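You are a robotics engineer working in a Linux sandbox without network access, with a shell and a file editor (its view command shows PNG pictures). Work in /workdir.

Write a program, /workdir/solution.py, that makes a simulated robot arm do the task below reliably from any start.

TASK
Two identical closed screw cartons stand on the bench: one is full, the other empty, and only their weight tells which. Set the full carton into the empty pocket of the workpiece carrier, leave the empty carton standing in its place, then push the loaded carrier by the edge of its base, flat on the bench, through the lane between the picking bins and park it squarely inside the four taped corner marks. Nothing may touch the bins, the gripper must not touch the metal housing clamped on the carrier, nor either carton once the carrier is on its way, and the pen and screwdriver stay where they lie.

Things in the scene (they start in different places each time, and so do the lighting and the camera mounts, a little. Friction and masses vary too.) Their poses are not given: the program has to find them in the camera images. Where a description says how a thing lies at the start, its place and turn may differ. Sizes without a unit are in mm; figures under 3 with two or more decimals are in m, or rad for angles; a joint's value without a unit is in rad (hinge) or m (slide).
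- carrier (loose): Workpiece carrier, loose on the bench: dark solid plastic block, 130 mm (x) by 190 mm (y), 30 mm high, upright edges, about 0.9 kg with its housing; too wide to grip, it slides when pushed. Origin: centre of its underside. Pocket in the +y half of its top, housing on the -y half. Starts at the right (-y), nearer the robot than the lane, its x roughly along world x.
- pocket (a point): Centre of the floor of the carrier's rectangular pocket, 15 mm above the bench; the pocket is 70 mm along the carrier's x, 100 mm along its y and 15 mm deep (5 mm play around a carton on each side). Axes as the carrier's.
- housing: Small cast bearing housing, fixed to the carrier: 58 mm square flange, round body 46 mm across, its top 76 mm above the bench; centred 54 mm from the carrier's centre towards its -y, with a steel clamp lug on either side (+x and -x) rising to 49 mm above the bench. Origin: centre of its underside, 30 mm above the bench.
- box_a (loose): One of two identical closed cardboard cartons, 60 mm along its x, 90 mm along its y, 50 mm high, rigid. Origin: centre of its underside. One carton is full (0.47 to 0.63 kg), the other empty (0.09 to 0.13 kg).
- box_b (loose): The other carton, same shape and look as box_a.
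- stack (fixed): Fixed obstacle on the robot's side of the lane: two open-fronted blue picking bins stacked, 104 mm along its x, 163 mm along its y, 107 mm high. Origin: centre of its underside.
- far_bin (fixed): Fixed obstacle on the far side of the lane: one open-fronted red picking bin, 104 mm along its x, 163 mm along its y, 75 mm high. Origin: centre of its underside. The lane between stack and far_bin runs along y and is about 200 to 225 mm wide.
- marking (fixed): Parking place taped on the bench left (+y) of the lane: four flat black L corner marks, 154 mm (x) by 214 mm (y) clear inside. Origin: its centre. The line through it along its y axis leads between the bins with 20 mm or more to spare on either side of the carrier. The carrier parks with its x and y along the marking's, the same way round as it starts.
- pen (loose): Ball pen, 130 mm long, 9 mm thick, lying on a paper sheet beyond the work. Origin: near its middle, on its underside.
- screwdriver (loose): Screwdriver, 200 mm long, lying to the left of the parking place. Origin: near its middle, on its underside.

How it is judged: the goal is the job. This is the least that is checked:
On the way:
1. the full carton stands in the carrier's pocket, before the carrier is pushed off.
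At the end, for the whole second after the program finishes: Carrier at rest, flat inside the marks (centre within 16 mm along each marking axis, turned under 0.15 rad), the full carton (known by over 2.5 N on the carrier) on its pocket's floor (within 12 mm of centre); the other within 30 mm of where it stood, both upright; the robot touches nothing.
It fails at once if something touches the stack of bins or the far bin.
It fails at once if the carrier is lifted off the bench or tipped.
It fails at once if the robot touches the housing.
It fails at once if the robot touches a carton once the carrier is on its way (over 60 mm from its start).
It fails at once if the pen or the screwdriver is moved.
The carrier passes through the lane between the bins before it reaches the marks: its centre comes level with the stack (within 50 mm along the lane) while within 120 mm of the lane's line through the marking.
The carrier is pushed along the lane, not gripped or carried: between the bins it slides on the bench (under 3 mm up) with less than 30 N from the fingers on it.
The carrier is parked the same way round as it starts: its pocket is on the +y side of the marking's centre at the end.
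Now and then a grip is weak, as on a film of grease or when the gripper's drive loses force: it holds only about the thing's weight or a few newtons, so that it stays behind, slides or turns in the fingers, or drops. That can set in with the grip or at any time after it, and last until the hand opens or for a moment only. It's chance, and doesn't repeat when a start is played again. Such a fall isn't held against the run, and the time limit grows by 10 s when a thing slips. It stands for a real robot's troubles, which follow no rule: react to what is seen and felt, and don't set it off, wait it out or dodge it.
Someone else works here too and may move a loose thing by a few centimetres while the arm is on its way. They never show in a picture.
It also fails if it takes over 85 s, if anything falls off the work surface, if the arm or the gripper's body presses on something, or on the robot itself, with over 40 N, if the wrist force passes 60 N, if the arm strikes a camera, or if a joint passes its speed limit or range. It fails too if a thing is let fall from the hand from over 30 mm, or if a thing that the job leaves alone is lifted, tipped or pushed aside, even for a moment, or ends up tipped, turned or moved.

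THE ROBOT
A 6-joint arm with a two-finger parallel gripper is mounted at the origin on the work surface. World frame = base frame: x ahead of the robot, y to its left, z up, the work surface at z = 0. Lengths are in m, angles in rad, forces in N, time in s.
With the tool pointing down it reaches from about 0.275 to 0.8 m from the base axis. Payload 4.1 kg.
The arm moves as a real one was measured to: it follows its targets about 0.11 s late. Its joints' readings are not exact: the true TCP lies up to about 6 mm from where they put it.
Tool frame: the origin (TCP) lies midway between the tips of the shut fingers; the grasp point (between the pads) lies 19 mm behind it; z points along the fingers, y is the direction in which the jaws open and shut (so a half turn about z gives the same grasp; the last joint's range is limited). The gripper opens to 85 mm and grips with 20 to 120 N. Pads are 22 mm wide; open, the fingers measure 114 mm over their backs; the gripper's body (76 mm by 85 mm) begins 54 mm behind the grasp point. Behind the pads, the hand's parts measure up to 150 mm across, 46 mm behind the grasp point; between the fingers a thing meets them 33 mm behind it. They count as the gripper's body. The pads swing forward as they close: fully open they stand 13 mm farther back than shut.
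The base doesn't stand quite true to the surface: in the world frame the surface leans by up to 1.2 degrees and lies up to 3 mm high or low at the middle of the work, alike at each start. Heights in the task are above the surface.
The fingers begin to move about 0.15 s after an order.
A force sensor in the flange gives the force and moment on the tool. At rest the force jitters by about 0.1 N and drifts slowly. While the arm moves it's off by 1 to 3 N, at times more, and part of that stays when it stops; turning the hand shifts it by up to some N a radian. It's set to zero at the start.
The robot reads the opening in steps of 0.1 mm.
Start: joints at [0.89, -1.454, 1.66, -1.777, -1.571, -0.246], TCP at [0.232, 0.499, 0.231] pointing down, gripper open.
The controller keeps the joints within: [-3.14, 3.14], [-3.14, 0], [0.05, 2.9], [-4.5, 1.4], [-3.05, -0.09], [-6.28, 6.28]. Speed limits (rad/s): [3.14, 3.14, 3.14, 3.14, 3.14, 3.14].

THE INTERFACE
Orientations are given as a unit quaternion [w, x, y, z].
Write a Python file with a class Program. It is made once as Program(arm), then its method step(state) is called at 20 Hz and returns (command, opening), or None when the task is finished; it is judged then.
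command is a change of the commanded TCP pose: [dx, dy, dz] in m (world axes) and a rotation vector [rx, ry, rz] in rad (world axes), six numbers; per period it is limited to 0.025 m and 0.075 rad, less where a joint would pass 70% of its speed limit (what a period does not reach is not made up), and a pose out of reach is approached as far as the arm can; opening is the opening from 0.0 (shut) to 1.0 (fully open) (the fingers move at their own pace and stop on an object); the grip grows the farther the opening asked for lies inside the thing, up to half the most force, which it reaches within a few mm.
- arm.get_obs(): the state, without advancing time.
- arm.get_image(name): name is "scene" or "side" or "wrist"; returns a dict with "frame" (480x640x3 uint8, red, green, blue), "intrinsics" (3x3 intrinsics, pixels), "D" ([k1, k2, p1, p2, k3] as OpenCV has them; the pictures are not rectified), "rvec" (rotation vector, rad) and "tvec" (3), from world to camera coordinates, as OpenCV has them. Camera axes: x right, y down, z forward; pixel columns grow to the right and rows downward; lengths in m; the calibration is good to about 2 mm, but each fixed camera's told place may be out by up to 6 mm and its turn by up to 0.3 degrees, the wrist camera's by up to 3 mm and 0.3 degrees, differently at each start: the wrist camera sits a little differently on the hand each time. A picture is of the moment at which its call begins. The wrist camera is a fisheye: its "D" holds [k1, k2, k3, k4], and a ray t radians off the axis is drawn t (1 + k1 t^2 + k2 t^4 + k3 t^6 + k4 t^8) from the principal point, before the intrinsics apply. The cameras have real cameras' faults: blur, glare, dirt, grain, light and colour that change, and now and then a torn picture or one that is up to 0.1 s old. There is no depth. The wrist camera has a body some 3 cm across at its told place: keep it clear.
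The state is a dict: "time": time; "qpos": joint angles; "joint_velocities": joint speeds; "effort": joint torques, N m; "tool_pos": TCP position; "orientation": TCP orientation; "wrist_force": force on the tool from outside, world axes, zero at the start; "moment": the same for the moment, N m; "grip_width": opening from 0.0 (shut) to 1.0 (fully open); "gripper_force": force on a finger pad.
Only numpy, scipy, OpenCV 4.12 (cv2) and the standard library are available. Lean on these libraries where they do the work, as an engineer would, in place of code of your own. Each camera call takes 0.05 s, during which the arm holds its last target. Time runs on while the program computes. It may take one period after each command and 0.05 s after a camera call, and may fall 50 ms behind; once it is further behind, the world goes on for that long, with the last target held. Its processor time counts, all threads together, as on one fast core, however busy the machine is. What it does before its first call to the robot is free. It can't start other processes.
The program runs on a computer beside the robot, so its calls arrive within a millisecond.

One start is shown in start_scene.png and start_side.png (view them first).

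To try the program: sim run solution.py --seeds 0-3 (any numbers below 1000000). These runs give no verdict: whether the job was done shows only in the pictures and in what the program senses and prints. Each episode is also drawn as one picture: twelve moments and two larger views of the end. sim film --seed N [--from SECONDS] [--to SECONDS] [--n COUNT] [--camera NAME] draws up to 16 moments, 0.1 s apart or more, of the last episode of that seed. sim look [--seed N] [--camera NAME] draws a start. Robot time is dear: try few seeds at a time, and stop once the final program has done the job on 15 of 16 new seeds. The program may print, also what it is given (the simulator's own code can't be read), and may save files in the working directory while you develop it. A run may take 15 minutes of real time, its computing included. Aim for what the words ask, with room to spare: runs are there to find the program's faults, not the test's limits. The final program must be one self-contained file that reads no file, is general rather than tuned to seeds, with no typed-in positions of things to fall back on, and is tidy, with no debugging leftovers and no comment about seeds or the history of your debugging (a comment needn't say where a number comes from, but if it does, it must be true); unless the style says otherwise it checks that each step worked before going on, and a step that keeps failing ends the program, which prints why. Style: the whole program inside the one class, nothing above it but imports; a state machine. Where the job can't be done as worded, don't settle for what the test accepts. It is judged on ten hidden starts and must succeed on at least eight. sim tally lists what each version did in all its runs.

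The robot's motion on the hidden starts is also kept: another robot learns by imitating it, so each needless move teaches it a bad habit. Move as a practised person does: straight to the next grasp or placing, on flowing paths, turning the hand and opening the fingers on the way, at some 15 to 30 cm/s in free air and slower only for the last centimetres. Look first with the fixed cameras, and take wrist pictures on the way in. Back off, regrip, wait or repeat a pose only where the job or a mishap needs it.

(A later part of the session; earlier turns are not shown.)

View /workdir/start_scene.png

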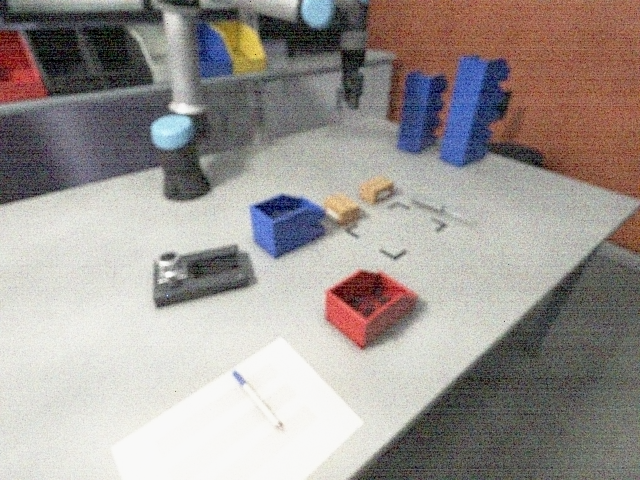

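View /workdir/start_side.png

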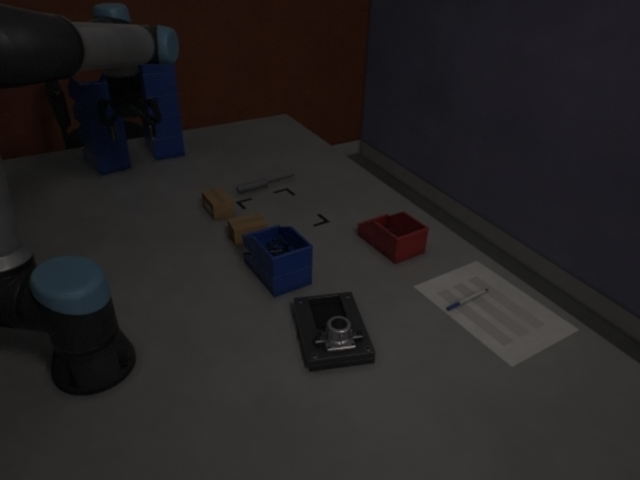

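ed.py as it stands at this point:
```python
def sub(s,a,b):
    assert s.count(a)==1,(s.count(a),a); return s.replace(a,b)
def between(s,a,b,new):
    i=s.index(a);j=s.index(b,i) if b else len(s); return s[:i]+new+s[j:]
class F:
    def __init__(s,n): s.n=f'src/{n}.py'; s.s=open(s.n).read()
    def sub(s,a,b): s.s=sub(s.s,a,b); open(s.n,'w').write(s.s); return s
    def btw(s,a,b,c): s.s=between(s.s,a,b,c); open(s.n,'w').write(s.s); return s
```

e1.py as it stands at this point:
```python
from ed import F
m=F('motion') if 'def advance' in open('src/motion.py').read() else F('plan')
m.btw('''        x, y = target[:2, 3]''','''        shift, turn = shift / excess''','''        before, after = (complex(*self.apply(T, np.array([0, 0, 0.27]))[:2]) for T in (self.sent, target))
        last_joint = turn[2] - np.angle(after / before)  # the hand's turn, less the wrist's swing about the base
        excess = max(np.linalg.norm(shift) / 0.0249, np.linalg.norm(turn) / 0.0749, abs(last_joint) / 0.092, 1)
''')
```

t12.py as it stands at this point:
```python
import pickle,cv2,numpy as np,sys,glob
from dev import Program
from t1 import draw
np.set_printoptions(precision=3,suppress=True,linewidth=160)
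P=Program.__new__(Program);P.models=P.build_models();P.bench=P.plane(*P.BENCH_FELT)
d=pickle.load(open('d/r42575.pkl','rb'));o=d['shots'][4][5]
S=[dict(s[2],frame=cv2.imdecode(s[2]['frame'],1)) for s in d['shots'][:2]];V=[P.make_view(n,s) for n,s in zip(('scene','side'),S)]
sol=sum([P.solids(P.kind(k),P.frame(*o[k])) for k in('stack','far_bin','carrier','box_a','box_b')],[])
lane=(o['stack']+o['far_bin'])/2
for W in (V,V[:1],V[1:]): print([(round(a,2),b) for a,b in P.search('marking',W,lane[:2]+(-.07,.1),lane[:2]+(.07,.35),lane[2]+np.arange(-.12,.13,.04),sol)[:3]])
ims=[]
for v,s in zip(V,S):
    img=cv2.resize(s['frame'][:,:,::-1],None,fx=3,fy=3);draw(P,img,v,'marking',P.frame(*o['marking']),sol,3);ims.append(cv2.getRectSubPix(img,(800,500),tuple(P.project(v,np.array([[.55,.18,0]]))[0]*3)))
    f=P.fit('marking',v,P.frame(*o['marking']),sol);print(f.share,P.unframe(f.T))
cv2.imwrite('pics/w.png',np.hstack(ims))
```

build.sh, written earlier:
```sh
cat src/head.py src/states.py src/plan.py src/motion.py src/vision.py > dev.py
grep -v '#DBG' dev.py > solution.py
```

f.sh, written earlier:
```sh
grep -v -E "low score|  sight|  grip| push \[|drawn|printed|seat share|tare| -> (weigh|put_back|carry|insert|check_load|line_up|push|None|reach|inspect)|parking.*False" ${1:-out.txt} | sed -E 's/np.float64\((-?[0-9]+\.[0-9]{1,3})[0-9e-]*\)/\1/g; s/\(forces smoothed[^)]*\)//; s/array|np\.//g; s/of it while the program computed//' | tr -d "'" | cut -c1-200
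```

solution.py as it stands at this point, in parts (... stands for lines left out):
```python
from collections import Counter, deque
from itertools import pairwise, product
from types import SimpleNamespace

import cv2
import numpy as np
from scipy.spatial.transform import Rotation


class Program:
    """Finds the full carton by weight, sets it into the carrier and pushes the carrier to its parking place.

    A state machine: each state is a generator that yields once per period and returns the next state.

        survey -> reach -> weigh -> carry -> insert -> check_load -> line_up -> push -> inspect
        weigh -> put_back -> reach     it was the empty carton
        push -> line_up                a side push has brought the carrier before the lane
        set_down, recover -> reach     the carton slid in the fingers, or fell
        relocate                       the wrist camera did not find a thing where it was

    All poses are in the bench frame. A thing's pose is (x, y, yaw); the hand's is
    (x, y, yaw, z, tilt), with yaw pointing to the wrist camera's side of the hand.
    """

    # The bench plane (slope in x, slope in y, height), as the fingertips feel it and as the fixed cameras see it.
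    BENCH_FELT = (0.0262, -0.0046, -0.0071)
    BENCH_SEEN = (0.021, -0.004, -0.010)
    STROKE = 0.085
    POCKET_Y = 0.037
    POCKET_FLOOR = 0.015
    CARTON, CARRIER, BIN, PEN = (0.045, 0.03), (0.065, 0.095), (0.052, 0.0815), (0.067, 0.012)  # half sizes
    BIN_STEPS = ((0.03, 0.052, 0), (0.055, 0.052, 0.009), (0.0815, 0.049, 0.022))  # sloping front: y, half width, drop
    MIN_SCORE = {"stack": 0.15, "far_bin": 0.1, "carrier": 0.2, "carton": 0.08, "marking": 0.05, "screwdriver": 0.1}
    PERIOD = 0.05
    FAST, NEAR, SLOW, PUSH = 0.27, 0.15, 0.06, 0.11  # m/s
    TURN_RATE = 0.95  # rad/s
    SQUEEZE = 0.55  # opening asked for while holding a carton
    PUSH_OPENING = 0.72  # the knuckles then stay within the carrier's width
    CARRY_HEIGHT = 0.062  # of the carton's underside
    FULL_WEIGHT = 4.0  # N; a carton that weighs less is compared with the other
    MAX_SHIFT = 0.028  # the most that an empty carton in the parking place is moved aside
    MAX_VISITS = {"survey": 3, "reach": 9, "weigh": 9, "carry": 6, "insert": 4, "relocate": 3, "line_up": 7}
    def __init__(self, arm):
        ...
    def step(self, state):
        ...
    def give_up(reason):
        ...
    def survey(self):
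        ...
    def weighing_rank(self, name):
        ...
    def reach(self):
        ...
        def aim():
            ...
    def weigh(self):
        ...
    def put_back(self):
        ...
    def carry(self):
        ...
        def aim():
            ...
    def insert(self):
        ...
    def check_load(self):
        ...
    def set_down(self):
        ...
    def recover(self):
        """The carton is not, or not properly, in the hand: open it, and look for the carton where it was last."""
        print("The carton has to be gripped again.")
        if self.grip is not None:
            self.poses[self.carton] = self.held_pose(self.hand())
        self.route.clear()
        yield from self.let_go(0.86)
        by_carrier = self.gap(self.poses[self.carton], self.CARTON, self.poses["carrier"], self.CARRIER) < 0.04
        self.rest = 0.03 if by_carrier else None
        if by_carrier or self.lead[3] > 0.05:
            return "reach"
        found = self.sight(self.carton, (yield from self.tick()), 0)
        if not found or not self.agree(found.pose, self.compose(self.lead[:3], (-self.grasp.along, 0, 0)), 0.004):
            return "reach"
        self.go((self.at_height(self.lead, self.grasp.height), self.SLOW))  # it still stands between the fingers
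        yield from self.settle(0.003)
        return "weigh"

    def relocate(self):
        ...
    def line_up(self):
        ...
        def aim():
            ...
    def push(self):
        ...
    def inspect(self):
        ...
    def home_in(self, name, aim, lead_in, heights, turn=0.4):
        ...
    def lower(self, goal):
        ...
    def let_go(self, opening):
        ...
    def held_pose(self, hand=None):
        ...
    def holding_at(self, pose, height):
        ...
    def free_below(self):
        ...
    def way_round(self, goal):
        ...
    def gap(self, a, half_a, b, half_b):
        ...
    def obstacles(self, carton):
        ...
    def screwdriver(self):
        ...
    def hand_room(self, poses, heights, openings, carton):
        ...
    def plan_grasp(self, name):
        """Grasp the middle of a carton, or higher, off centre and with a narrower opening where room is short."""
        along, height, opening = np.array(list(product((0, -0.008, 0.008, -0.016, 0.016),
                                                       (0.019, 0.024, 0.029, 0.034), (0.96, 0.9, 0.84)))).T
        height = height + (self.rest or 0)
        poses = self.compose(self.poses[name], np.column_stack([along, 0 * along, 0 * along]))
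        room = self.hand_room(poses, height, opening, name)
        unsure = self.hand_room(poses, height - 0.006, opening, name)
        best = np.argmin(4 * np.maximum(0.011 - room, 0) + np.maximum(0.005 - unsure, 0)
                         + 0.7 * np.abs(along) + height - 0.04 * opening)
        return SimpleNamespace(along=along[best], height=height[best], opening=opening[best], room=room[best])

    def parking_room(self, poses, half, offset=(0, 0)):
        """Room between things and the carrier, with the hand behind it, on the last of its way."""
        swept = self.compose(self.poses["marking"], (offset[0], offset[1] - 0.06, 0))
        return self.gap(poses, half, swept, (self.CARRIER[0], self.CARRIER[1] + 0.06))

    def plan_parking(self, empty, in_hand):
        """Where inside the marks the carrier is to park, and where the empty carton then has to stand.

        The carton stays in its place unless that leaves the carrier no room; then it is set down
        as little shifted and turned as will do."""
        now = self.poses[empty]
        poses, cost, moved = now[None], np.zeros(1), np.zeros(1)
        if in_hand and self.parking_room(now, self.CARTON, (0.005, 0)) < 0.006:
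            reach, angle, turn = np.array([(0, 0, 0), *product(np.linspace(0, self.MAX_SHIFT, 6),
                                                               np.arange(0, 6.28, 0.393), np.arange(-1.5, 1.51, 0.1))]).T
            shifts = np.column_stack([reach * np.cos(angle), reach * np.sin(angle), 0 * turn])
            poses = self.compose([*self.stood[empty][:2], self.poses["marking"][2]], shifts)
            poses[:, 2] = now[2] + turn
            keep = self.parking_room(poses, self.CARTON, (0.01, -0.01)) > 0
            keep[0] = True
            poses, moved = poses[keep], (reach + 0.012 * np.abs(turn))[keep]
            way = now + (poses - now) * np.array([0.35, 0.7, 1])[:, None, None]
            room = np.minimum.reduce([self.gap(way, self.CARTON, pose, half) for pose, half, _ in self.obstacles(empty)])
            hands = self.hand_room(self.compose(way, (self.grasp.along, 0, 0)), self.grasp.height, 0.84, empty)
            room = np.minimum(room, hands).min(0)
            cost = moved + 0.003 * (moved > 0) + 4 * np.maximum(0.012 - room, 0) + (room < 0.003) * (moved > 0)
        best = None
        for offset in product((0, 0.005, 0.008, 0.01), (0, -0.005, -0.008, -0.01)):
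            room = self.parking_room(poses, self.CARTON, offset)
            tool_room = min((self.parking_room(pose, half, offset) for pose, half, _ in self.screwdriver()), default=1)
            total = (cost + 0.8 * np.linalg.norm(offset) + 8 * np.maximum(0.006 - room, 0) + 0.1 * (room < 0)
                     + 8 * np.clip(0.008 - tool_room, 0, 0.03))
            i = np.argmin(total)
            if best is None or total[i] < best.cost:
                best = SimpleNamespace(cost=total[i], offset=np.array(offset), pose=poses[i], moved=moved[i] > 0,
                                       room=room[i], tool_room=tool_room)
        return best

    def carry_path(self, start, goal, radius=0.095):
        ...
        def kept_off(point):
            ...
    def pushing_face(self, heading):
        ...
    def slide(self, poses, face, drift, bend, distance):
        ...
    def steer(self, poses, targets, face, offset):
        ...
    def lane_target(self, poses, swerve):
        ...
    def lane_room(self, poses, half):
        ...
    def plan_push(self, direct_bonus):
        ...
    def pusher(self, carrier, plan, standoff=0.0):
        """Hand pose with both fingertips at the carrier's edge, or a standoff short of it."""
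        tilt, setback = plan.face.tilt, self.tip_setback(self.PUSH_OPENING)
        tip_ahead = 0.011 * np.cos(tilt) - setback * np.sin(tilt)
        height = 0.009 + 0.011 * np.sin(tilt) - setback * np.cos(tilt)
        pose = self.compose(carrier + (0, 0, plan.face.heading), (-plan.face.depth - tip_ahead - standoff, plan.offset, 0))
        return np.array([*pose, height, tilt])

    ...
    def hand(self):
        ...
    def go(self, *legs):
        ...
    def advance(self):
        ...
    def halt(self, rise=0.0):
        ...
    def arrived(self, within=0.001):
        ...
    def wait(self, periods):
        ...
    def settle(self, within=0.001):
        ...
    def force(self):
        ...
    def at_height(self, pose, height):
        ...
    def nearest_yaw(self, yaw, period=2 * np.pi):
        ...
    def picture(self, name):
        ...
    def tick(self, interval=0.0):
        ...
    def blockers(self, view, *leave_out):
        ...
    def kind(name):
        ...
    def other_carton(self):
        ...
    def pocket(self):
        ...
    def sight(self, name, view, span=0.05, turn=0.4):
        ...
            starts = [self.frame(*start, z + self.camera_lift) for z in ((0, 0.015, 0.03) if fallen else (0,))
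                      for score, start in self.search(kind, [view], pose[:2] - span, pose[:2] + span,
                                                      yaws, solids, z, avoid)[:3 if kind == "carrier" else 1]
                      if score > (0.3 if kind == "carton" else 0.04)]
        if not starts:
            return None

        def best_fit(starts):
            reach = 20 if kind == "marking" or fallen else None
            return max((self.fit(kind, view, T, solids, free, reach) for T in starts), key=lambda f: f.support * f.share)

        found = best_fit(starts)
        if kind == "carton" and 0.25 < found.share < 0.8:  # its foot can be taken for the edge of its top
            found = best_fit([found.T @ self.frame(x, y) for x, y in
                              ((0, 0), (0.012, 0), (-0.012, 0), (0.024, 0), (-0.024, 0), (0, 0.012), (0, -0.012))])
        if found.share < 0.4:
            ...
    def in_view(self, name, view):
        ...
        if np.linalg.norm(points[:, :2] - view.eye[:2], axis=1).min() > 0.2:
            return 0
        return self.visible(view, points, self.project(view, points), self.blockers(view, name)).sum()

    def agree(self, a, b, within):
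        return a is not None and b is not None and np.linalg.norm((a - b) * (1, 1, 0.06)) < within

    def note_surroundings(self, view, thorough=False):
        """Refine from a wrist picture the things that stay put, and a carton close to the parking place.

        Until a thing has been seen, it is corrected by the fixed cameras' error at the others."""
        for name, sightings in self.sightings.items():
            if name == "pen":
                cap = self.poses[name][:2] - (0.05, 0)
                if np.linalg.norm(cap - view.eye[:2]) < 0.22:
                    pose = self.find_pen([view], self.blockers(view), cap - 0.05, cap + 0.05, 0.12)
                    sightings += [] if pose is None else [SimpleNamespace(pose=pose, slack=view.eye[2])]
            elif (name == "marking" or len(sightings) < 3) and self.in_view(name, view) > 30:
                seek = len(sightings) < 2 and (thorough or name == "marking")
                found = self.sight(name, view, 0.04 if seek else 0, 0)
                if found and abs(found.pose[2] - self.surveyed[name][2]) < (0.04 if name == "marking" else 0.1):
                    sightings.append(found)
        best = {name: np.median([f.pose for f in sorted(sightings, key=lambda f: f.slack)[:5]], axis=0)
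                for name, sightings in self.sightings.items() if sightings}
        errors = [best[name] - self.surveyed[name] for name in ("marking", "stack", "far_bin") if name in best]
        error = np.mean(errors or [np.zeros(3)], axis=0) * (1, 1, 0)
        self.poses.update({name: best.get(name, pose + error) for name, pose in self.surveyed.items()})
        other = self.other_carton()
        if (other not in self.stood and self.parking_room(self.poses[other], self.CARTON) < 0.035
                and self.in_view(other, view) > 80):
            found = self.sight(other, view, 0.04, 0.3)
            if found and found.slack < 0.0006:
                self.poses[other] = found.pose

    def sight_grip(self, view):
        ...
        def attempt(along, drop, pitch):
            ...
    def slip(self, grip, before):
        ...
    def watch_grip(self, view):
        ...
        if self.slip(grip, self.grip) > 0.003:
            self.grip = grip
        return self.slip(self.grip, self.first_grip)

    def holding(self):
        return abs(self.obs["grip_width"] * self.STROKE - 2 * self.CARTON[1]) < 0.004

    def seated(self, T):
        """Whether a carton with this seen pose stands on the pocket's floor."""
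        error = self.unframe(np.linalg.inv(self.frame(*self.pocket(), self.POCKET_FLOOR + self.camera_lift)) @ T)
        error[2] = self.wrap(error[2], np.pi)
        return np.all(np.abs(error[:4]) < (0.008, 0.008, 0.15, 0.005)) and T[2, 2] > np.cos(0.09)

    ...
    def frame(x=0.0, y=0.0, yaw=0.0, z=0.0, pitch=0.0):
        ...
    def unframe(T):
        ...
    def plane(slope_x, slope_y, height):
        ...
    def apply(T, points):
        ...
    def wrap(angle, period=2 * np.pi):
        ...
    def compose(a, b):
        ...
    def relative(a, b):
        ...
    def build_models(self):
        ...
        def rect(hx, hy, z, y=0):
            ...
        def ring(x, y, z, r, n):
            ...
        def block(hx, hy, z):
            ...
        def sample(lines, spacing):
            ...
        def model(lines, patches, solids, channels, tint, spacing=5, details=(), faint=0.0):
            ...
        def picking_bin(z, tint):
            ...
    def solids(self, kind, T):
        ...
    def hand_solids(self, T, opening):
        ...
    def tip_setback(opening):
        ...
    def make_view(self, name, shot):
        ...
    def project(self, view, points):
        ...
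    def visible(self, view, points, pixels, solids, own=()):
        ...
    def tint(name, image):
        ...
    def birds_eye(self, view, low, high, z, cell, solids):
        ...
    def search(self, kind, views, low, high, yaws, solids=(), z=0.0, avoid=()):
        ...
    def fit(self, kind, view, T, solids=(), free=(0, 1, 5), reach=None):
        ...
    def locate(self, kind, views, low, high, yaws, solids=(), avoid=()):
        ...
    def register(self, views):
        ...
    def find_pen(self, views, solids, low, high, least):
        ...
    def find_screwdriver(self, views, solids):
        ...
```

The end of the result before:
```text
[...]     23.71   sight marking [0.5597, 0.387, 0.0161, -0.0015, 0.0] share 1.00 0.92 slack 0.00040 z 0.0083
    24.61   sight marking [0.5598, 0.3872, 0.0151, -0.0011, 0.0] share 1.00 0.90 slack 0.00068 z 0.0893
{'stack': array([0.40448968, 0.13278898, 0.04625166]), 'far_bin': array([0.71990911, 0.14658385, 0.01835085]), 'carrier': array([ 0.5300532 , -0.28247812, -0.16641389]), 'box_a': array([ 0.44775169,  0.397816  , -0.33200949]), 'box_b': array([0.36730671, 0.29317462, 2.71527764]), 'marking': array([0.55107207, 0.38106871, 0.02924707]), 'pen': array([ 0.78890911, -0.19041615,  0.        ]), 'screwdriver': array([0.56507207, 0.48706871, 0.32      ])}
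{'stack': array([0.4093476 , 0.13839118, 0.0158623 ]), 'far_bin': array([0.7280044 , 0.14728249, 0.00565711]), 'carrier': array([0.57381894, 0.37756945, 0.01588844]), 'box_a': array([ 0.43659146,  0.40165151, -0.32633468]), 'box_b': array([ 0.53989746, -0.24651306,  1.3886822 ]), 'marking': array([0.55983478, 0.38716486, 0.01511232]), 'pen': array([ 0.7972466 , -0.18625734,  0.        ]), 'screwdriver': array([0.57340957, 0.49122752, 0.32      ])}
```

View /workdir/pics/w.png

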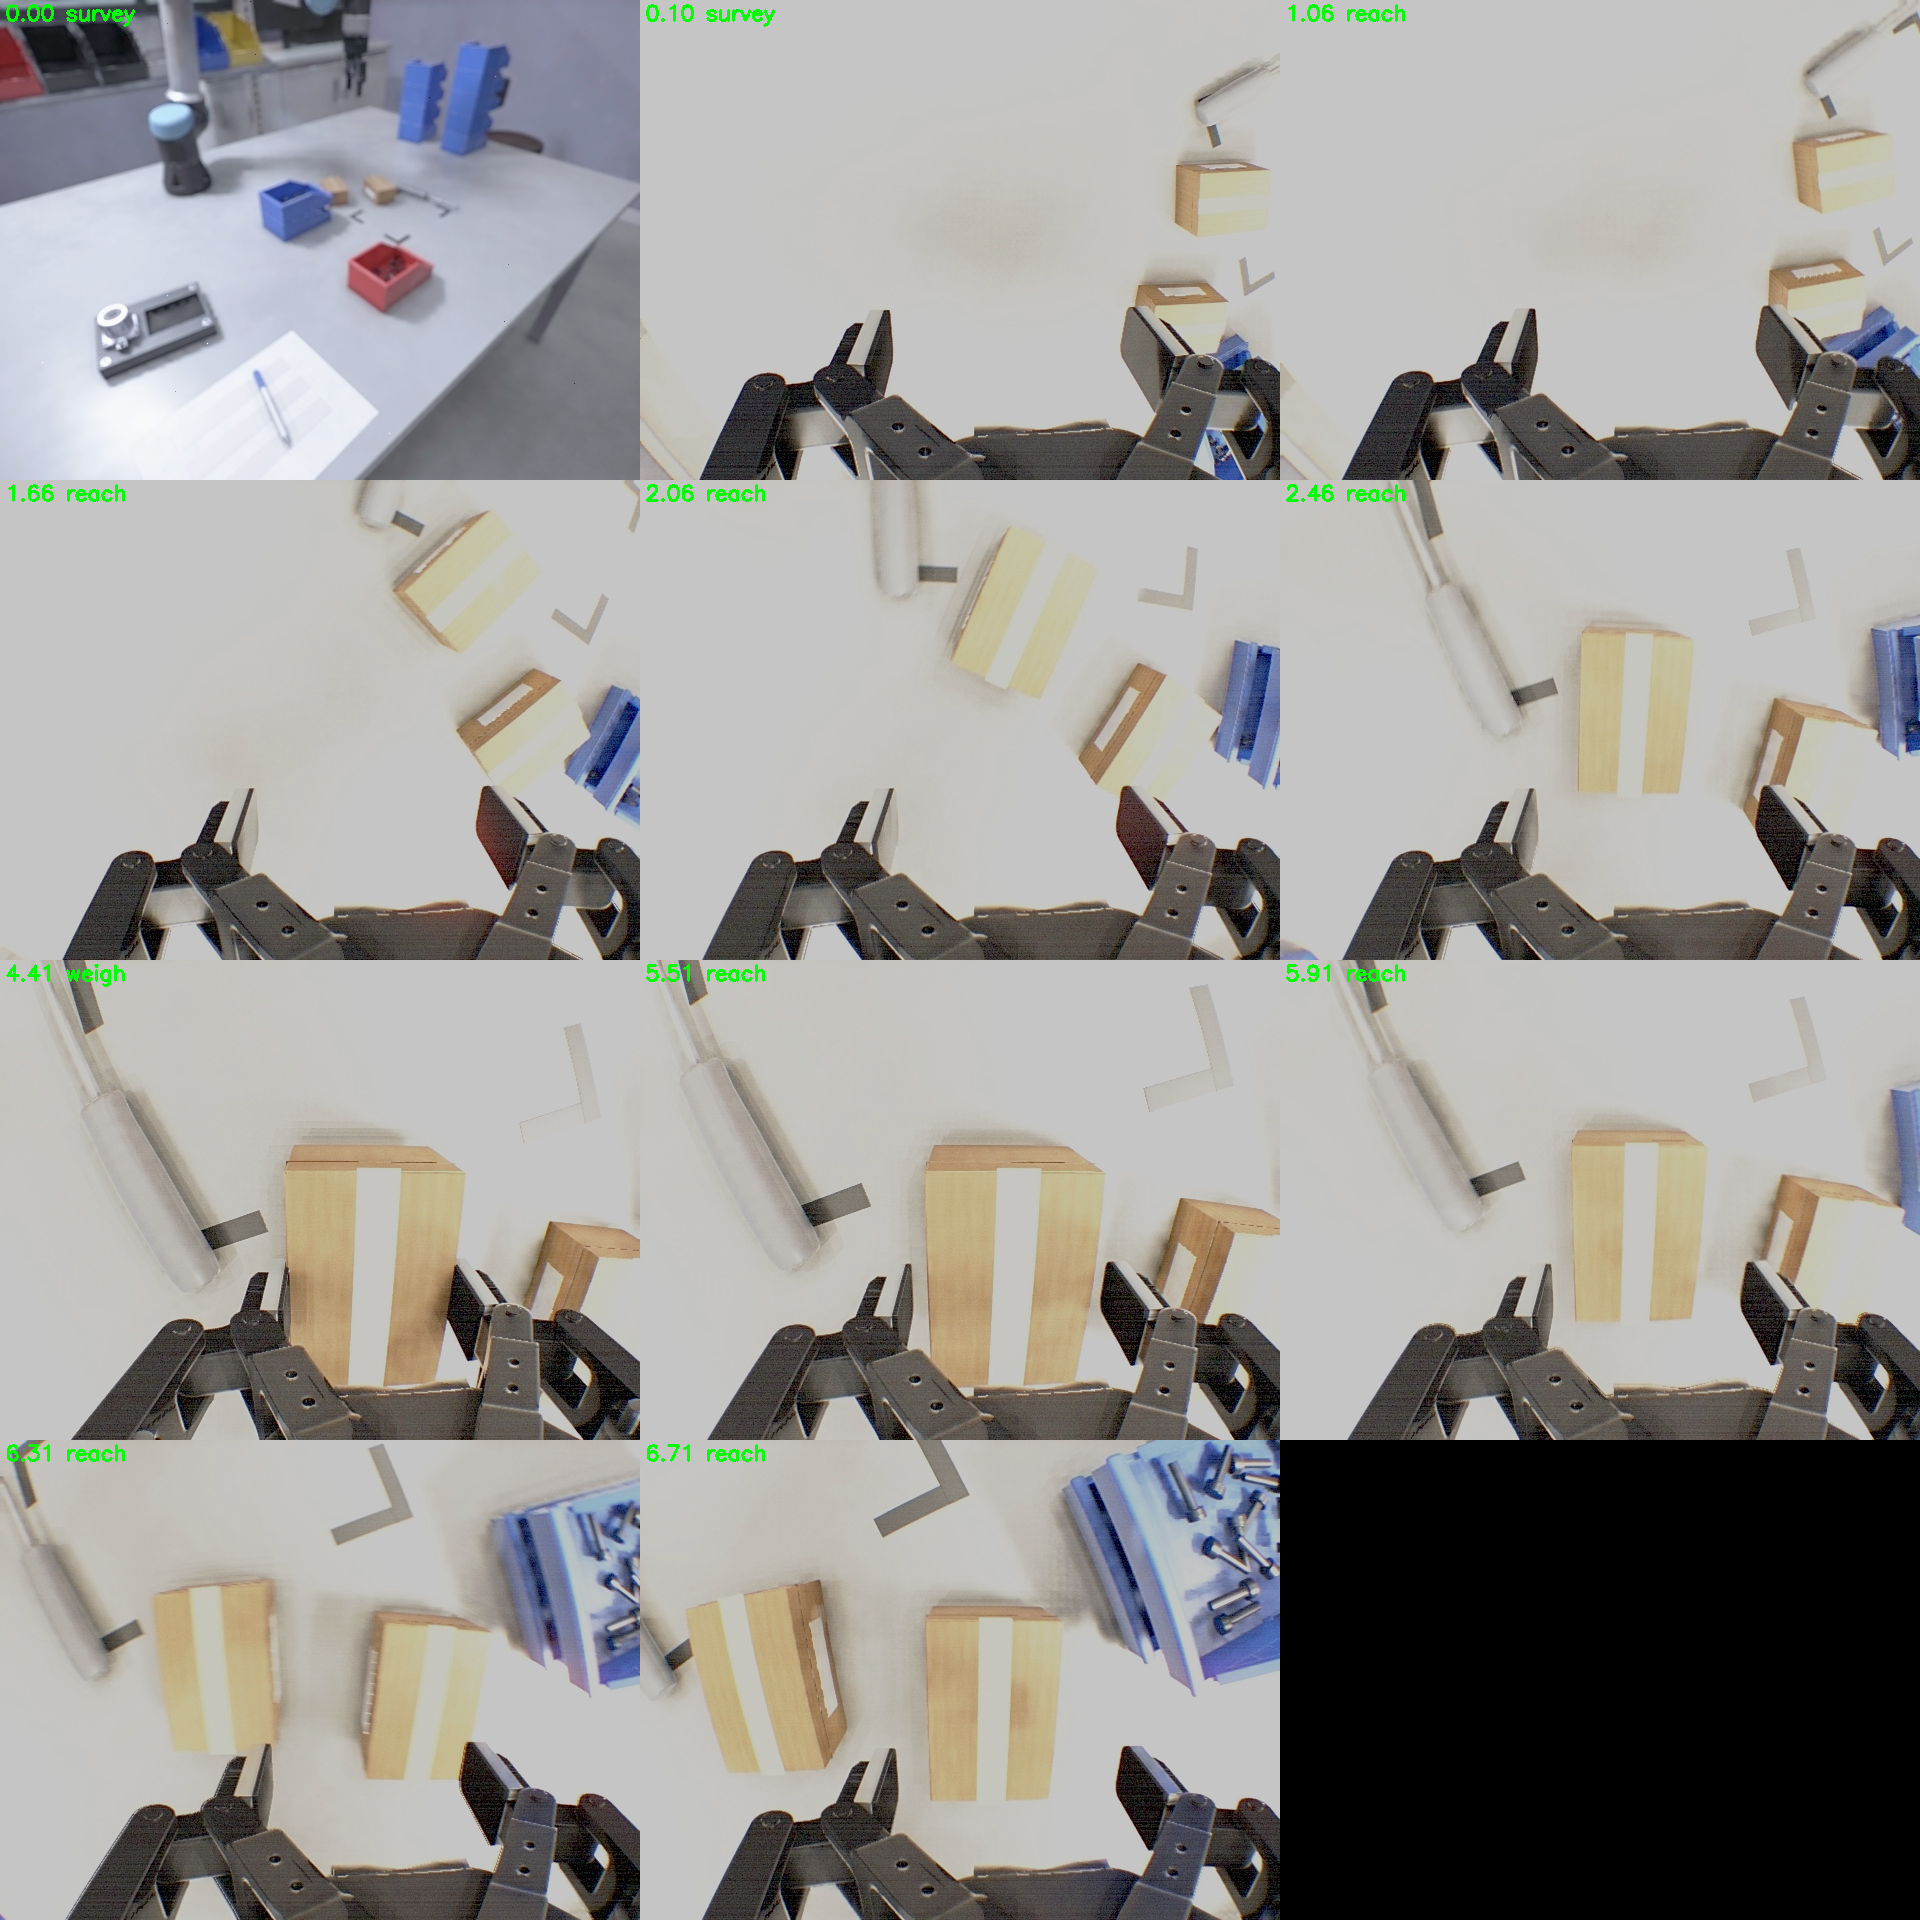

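```bash
cd /workdir && cat *.txt | grep -o "upsets: .*" | sed -E 's/[0-9.]+//g' | sort | uniq -c; grep -n "def note_surroundings" src/*.py; grep -n "def plan_parking" src/*.py;  grep -n "def seated" src/*.py; awk 'length>120' solution.py | wc -l; python3 -m pyflakes solution.py 2>&1 | head; python3 --version
```

```text
      7 upsets: ['carrier was moved  mm at  s']
src/motion.py:171:    def note_surroundings(self, view, thorough=False):
src/plan.py:53:    def plan_parking(self, empty, in_hand):
src/motion.py:230:    def seated(self, T):
4
Python 3.13.15
```

```bash
cd /workdir && cat > e1.py <<'EOF'
from ed import F
m=F('motion')
m.sub('''                    sightings.append(found)
''','''                    # the camera's own error cancels if it looks the way it will while pushing
                    found.slack += 0.0003 * abs(self.wrap(self.unframe(view.hand)[2] - np.pi / 2))
                    sightings.append(found)
''')
m.sub("(0.008, 0.008, 0.15, 0.005))","(0.008, 0.008, 0.15, 0.007))")
m.sub('''        def best_fit(starts):
            reach = 20 if kind == "marking" or fallen else None
            return max((self.fit(kind, view, T, solids, free, reach) for T in starts), key=lambda f: f.support * f.share)
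''','''        def best_fit(tries):
            reach = 20 if kind == "marking" or fallen else None
            return max((self.fit(kind, view, T, solids, free, reach) for T in tries), key=lambda f: f.support * f.share)
''')
p=F('plan')
p.sub("moved + 0.003 * (moved > 0)","moved + 0.012 * (moved > 0)")
p.sub('''            reach, angle, turn = np.array([(0, 0, 0), *product(np.linspace(0, self.MAX_SHIFT, 6),
                                                               np.arange(0, 6.28, 0.393), np.arange(-1.5, 1.51, 0.1))]).T
''','''            options = product(np.linspace(0, self.MAX_SHIFT, 6), np.arange(0, 6.28, 0.393), np.arange(-1.5, 1.51, 0.1))
            reach, angle, turn = np.array([(0, 0, 0), *options]).T
''')
p.sub('''            room = np.minimum.reduce([self.gap(way, self.CARTON, pose, half) for pose, half, _ in self.obstacles(empty)])
''','''            room = np.minimum.reduce([self.gap(way, self.CARTON, at, half) for at, half, _ in self.obstacles(empty)])
''')
p.sub('''        pose = self.compose(carrier + (0, 0, plan.face.heading), (-plan.face.depth - tip_ahead - standoff, plan.offset, 0))
        return np.array([*pose, height, tilt])''','''        behind = plan.face.depth + tip_ahead + standoff
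        return np.array([*self.compose(carrier + (0, 0, plan.face.heading), (-behind, plan.offset, 0)), height, tilt])''')
h=F('head')
h.sub('''        set_down, recover -> reach     the carton slid in the fingers, or fell
''','''        set_down -> recover -> weigh   the carton slid in the fingers
        recover -> reach               it fell
''')
EOF
python3 e1.py; sh build.sh; awk 'length>120{print FILENAME":"NR": "$0}' solution.py
python3 - <<'EOF'
import ast,re,collections
s=open('solution.py').read();t=ast.parse(s)
print([type(n).__name__ for n in t.body])
load=collections.Counter();store=set();defs=set()
for n in ast.walk(t):
    if isinstance(n,ast.Attribute):
        (store.add(n.attr) if isinstance(n.ctx,ast.Store) else load.update([n.attr]))
    if isinstance(n,ast.Name) and isinstance(n.ctx,ast.Load): load[n.id]+=1
    if isinstance(n,ast.FunctionDef): defs.add(n.name)
    if isinstance(n,ast.Name) and isinstance(n.ctx,ast.Store): store.add(n.id)
    if isinstance(n,ast.Call) and getattr(n.func,'id','')=='SimpleNamespace': store|={k.arg for k in n.keywords}
print([x for x in store|defs if not load[x]])
for f in ast.walk(t):
    if isinstance(f,ast.FunctionDef):
        L={n.id for n in ast.walk(f) if isinstance(n,ast.Name) and isinstance(n.ctx,ast.Load)}
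        S={n.id for n in ast.walk(f) if isinstance(n,ast.Name) and isinstance(n.ctx,ast.Store)}|{a.arg for a in f.args.args}
        if S-L-{'_','self'}: print(f.name,S-L)
print(re.findall(r'\n\n\n+ +\S+',s), 'DBG' in s, re.findall(r'self\.(?:log|dump|rec\b|shots|dbg)',s))
EOF
sed -n 1,100p solution.py; grep -n "def " solution.py | wc -l
```

```text
['ImportFrom', 'ImportFrom', 'ImportFrom', 'Import', 'Import', 'ImportFrom', 'ClassDef']
['weigh', 'inspect', 'relocate', '__init__', '_', 'put_back', 'push', 'line_up', 'set_down', 'check_load', 'recover', 'insert', 'carry']
home_in {'_', 'pose'}
[] False []
from collections import Counter, deque
from itertools import pairwise, product
from types import SimpleNamespace

import cv2
import numpy as np
from scipy.spatial.transform import Rotation


class Program:
    """Finds the full carton by weight, sets it into the carrier and pushes the carrier to its parking place.

    A state machine: each state is a generator that yields once per period and returns the next state.

        survey -> reach -> weigh -> carry -> insert -> check_load -> line_up -> push -> inspect
        weigh -> put_back -> reach     it was the empty carton
        push -> line_up                a side push has brought the carrier before the lane
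        set_down -> recover -> weigh   the carton slid in the fingers
        recover -> reach               it fell
        relocate                       the wrist camera did not find a thing where it was

    All poses are in the bench frame. A thing's pose is (x, y, yaw); the hand's is
    (x, y, yaw, z, tilt), with yaw pointing to the wrist camera's side of the hand.
    """

    # The bench plane (slope in x, slope in y, height), as the fingertips feel it and as the fixed cameras see it.
    BENCH_FELT = (0.0262, -0.0046, -0.0071)
    BENCH_SEEN = (0.021, -0.004, -0.010)

    STROKE = 0.085
    POCKET_Y = 0.037
    POCKET_FLOOR = 0.015
    CARTON, CARRIER, BIN, PEN = (0.045, 0.03), (0.065, 0.095), (0.052, 0.0815), (0.067, 0.012)  # half sizes
    BIN_STEPS = ((0.03, 0.052, 0), (0.055, 0.052, 0.009), (0.0815, 0.049, 0.022))  # sloping front: y, half width, drop
    MIN_SCORE = {"stack": 0.15, "far_bin": 0.1, "carrier": 0.2, "carton": 0.08, "marking": 0.05, "screwdriver": 0.1}

    PERIOD = 0.05
    FAST, NEAR, SLOW, PUSH = 0.27, 0.15, 0.06, 0.11  # m/s
    TURN_RATE = 0.95  # rad/s
    SQUEEZE = 0.55  # opening asked for while holding a carton
    PUSH_OPENING = 0.72  # the knuckles then stay within the carrier's width
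    CARRY_HEIGHT = 0.062  # of the carton's underside
    FULL_WEIGHT = 4.0  # N; a carton that weighs less is compared with the other
    MAX_SHIFT = 0.028  # the most that an empty carton in the parking place is moved aside
    MAX_VISITS = {"survey": 3, "reach": 9, "weigh": 9, "carry": 6, "insert": 4, "relocate": 3, "line_up": 7}

    def __init__(self, arm):
        cv2.setNumThreads(1)
        self.arm = arm
        self.models = self.build_models()
        self.bench = self.plane(*self.BENCH_FELT)
        window = np.hanning(16)[1:-1]
        self.window = window / window.sum()

        self.obs = arm.get_obs()
        self.sent = self.hand()
        self.lead = self.unframe(self.sent)
        self.trail = deque([self.lead] * len(self.window), maxlen=len(self.window))
        self.route = deque()
        self.pace = 2  # half periods that the lead point runs per step
        self.resting = 0  # steps for which the command has stood still
        self.opening = 1.0
        self.forces = deque(maxlen=4)
        self.last_picture = -np.inf

        self.mount = None  # pose of the hand in the wrist camera's frame
        self.poses = {}
        self.surveyed = {}  # the things that stay put, as the fixed cameras see them
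        self.sightings = {}  # and as the wrist camera has seen them since
        self.stood = {}  # where each carton stood before it was first gripped
        self.weights = {}
        self.full = None
        self.carton = None  # the one being worked on
        self.rest = None  # height of its underside after a fall on or by the carrier
        self.grasp = None
        self.grip = self.first_grip = None  # its pose in the hand, as the wrist camera sees it
        self.camera_lift = 0.0  # how much too high the wrist camera sees things
        self.loaded = self.hand_is_low = False
        self.sought = self.resume = self.plan = None
        self.parking_offset = np.zeros(2)
        self.visits = Counter(survey=1)
        self.state = "survey"
        self.action = self.survey()

    def step(self, state):
        self.obs = state
        self.forces.append(np.array(state["wrist_force"]))
        while True:
            try:
                next(self.action)
                return self.advance(), self.opening
            except StopIteration as end:
                self.state = end.value
            self.visits[self.state] += 1
            if self.visits[self.state] > self.MAX_VISITS.get(self.state, np.inf):
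                self.state = self.give_up(f"the step '{self.state}' keeps failing")
            if self.state is None:
                return None
            self.action = getattr(self, self.state)()

98
```

```bash
cd /workdir && cat > e1.py <<'EOF'
from ed import F
s=F('states')
s.sub('''        if not found or not self.agree(found.pose, self.compose(self.lead[:3], (-self.grasp.along, 0, 0)), 0.004):
''','''        self.grasp = self.plan_grasp(self.carton)
        if not found or not self.agree(found.pose, self.compose(self.lead[:3], (-self.grasp.along, 0, 0)), 0.004):
''')
EOF
python3 e1.py; sh build.sh
cat > t12.py <<'EOF'
import pickle,glob,cv2,numpy as np
from scipy.spatial.transform import Rotation
E=[];H=[]
for f in glob.glob('d/r*.pkl'):
    d=pickle.load(open(f,'rb'))
    for n,o,s,*_ in d['shots'][:2]:
        E.append((n,-cv2.Rodrigues(s['rvec'])[0].T@np.ravel(s['tvec'])))
    for r in d['rec'][::3]:
        z=Rotation.from_quat(r[1]['orientation'],scalar_first=True).as_matrix()[:,2]
        H+= [np.array(r[1]['tool_pos'])-z*k for k in (0,.1,.2,.3,.38)]
H=np.array(H)
for n in('scene','side'):
    e=np.array([x for m,x in E if m==n]);print(n,e.min(0).round(2),e.max(0).round(2),min(np.linalg.norm(H-x,axis=1).min() for x in e))
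EOF
python3 t12.py; python3 t8.py | tail -5
```

```text
scene [ 1.03 -0.31  0.53] [ 1.07 -0.28  0.58] 0.3983154624960286
side [-0.03 -0.84  0.76] [ 0.01 -0.8   0.8 ] 0.5307251514007489
48 0.54s [0.24 0.04] tool [173, 174]  push L0.16 (0, 0, 0) 31 4ms
49 0.56s [0.18 0.02] tool [107, 117] [-20->7 sh11 t-0.2 [8. 0.] 8ms]  push L0.02 (0, 0, 0) 30 5ms
50 0.54s [0.33 0.06] tool [76, 86] [-31->7 sh17 t-0.4 [8. 0.] 7ms] [-17->6 sh0 t-0.5 [8. 0.] 13ms]  push L0.00 (0, 0, 0) 38 8ms
51 0.57s [0.69 0.16] tool [137, 137] [-54->7 sh28 t0.8 [10.  0.] 6ms]  push L0.14 (0, 0, 0) 34 5ms
7 31 104
```

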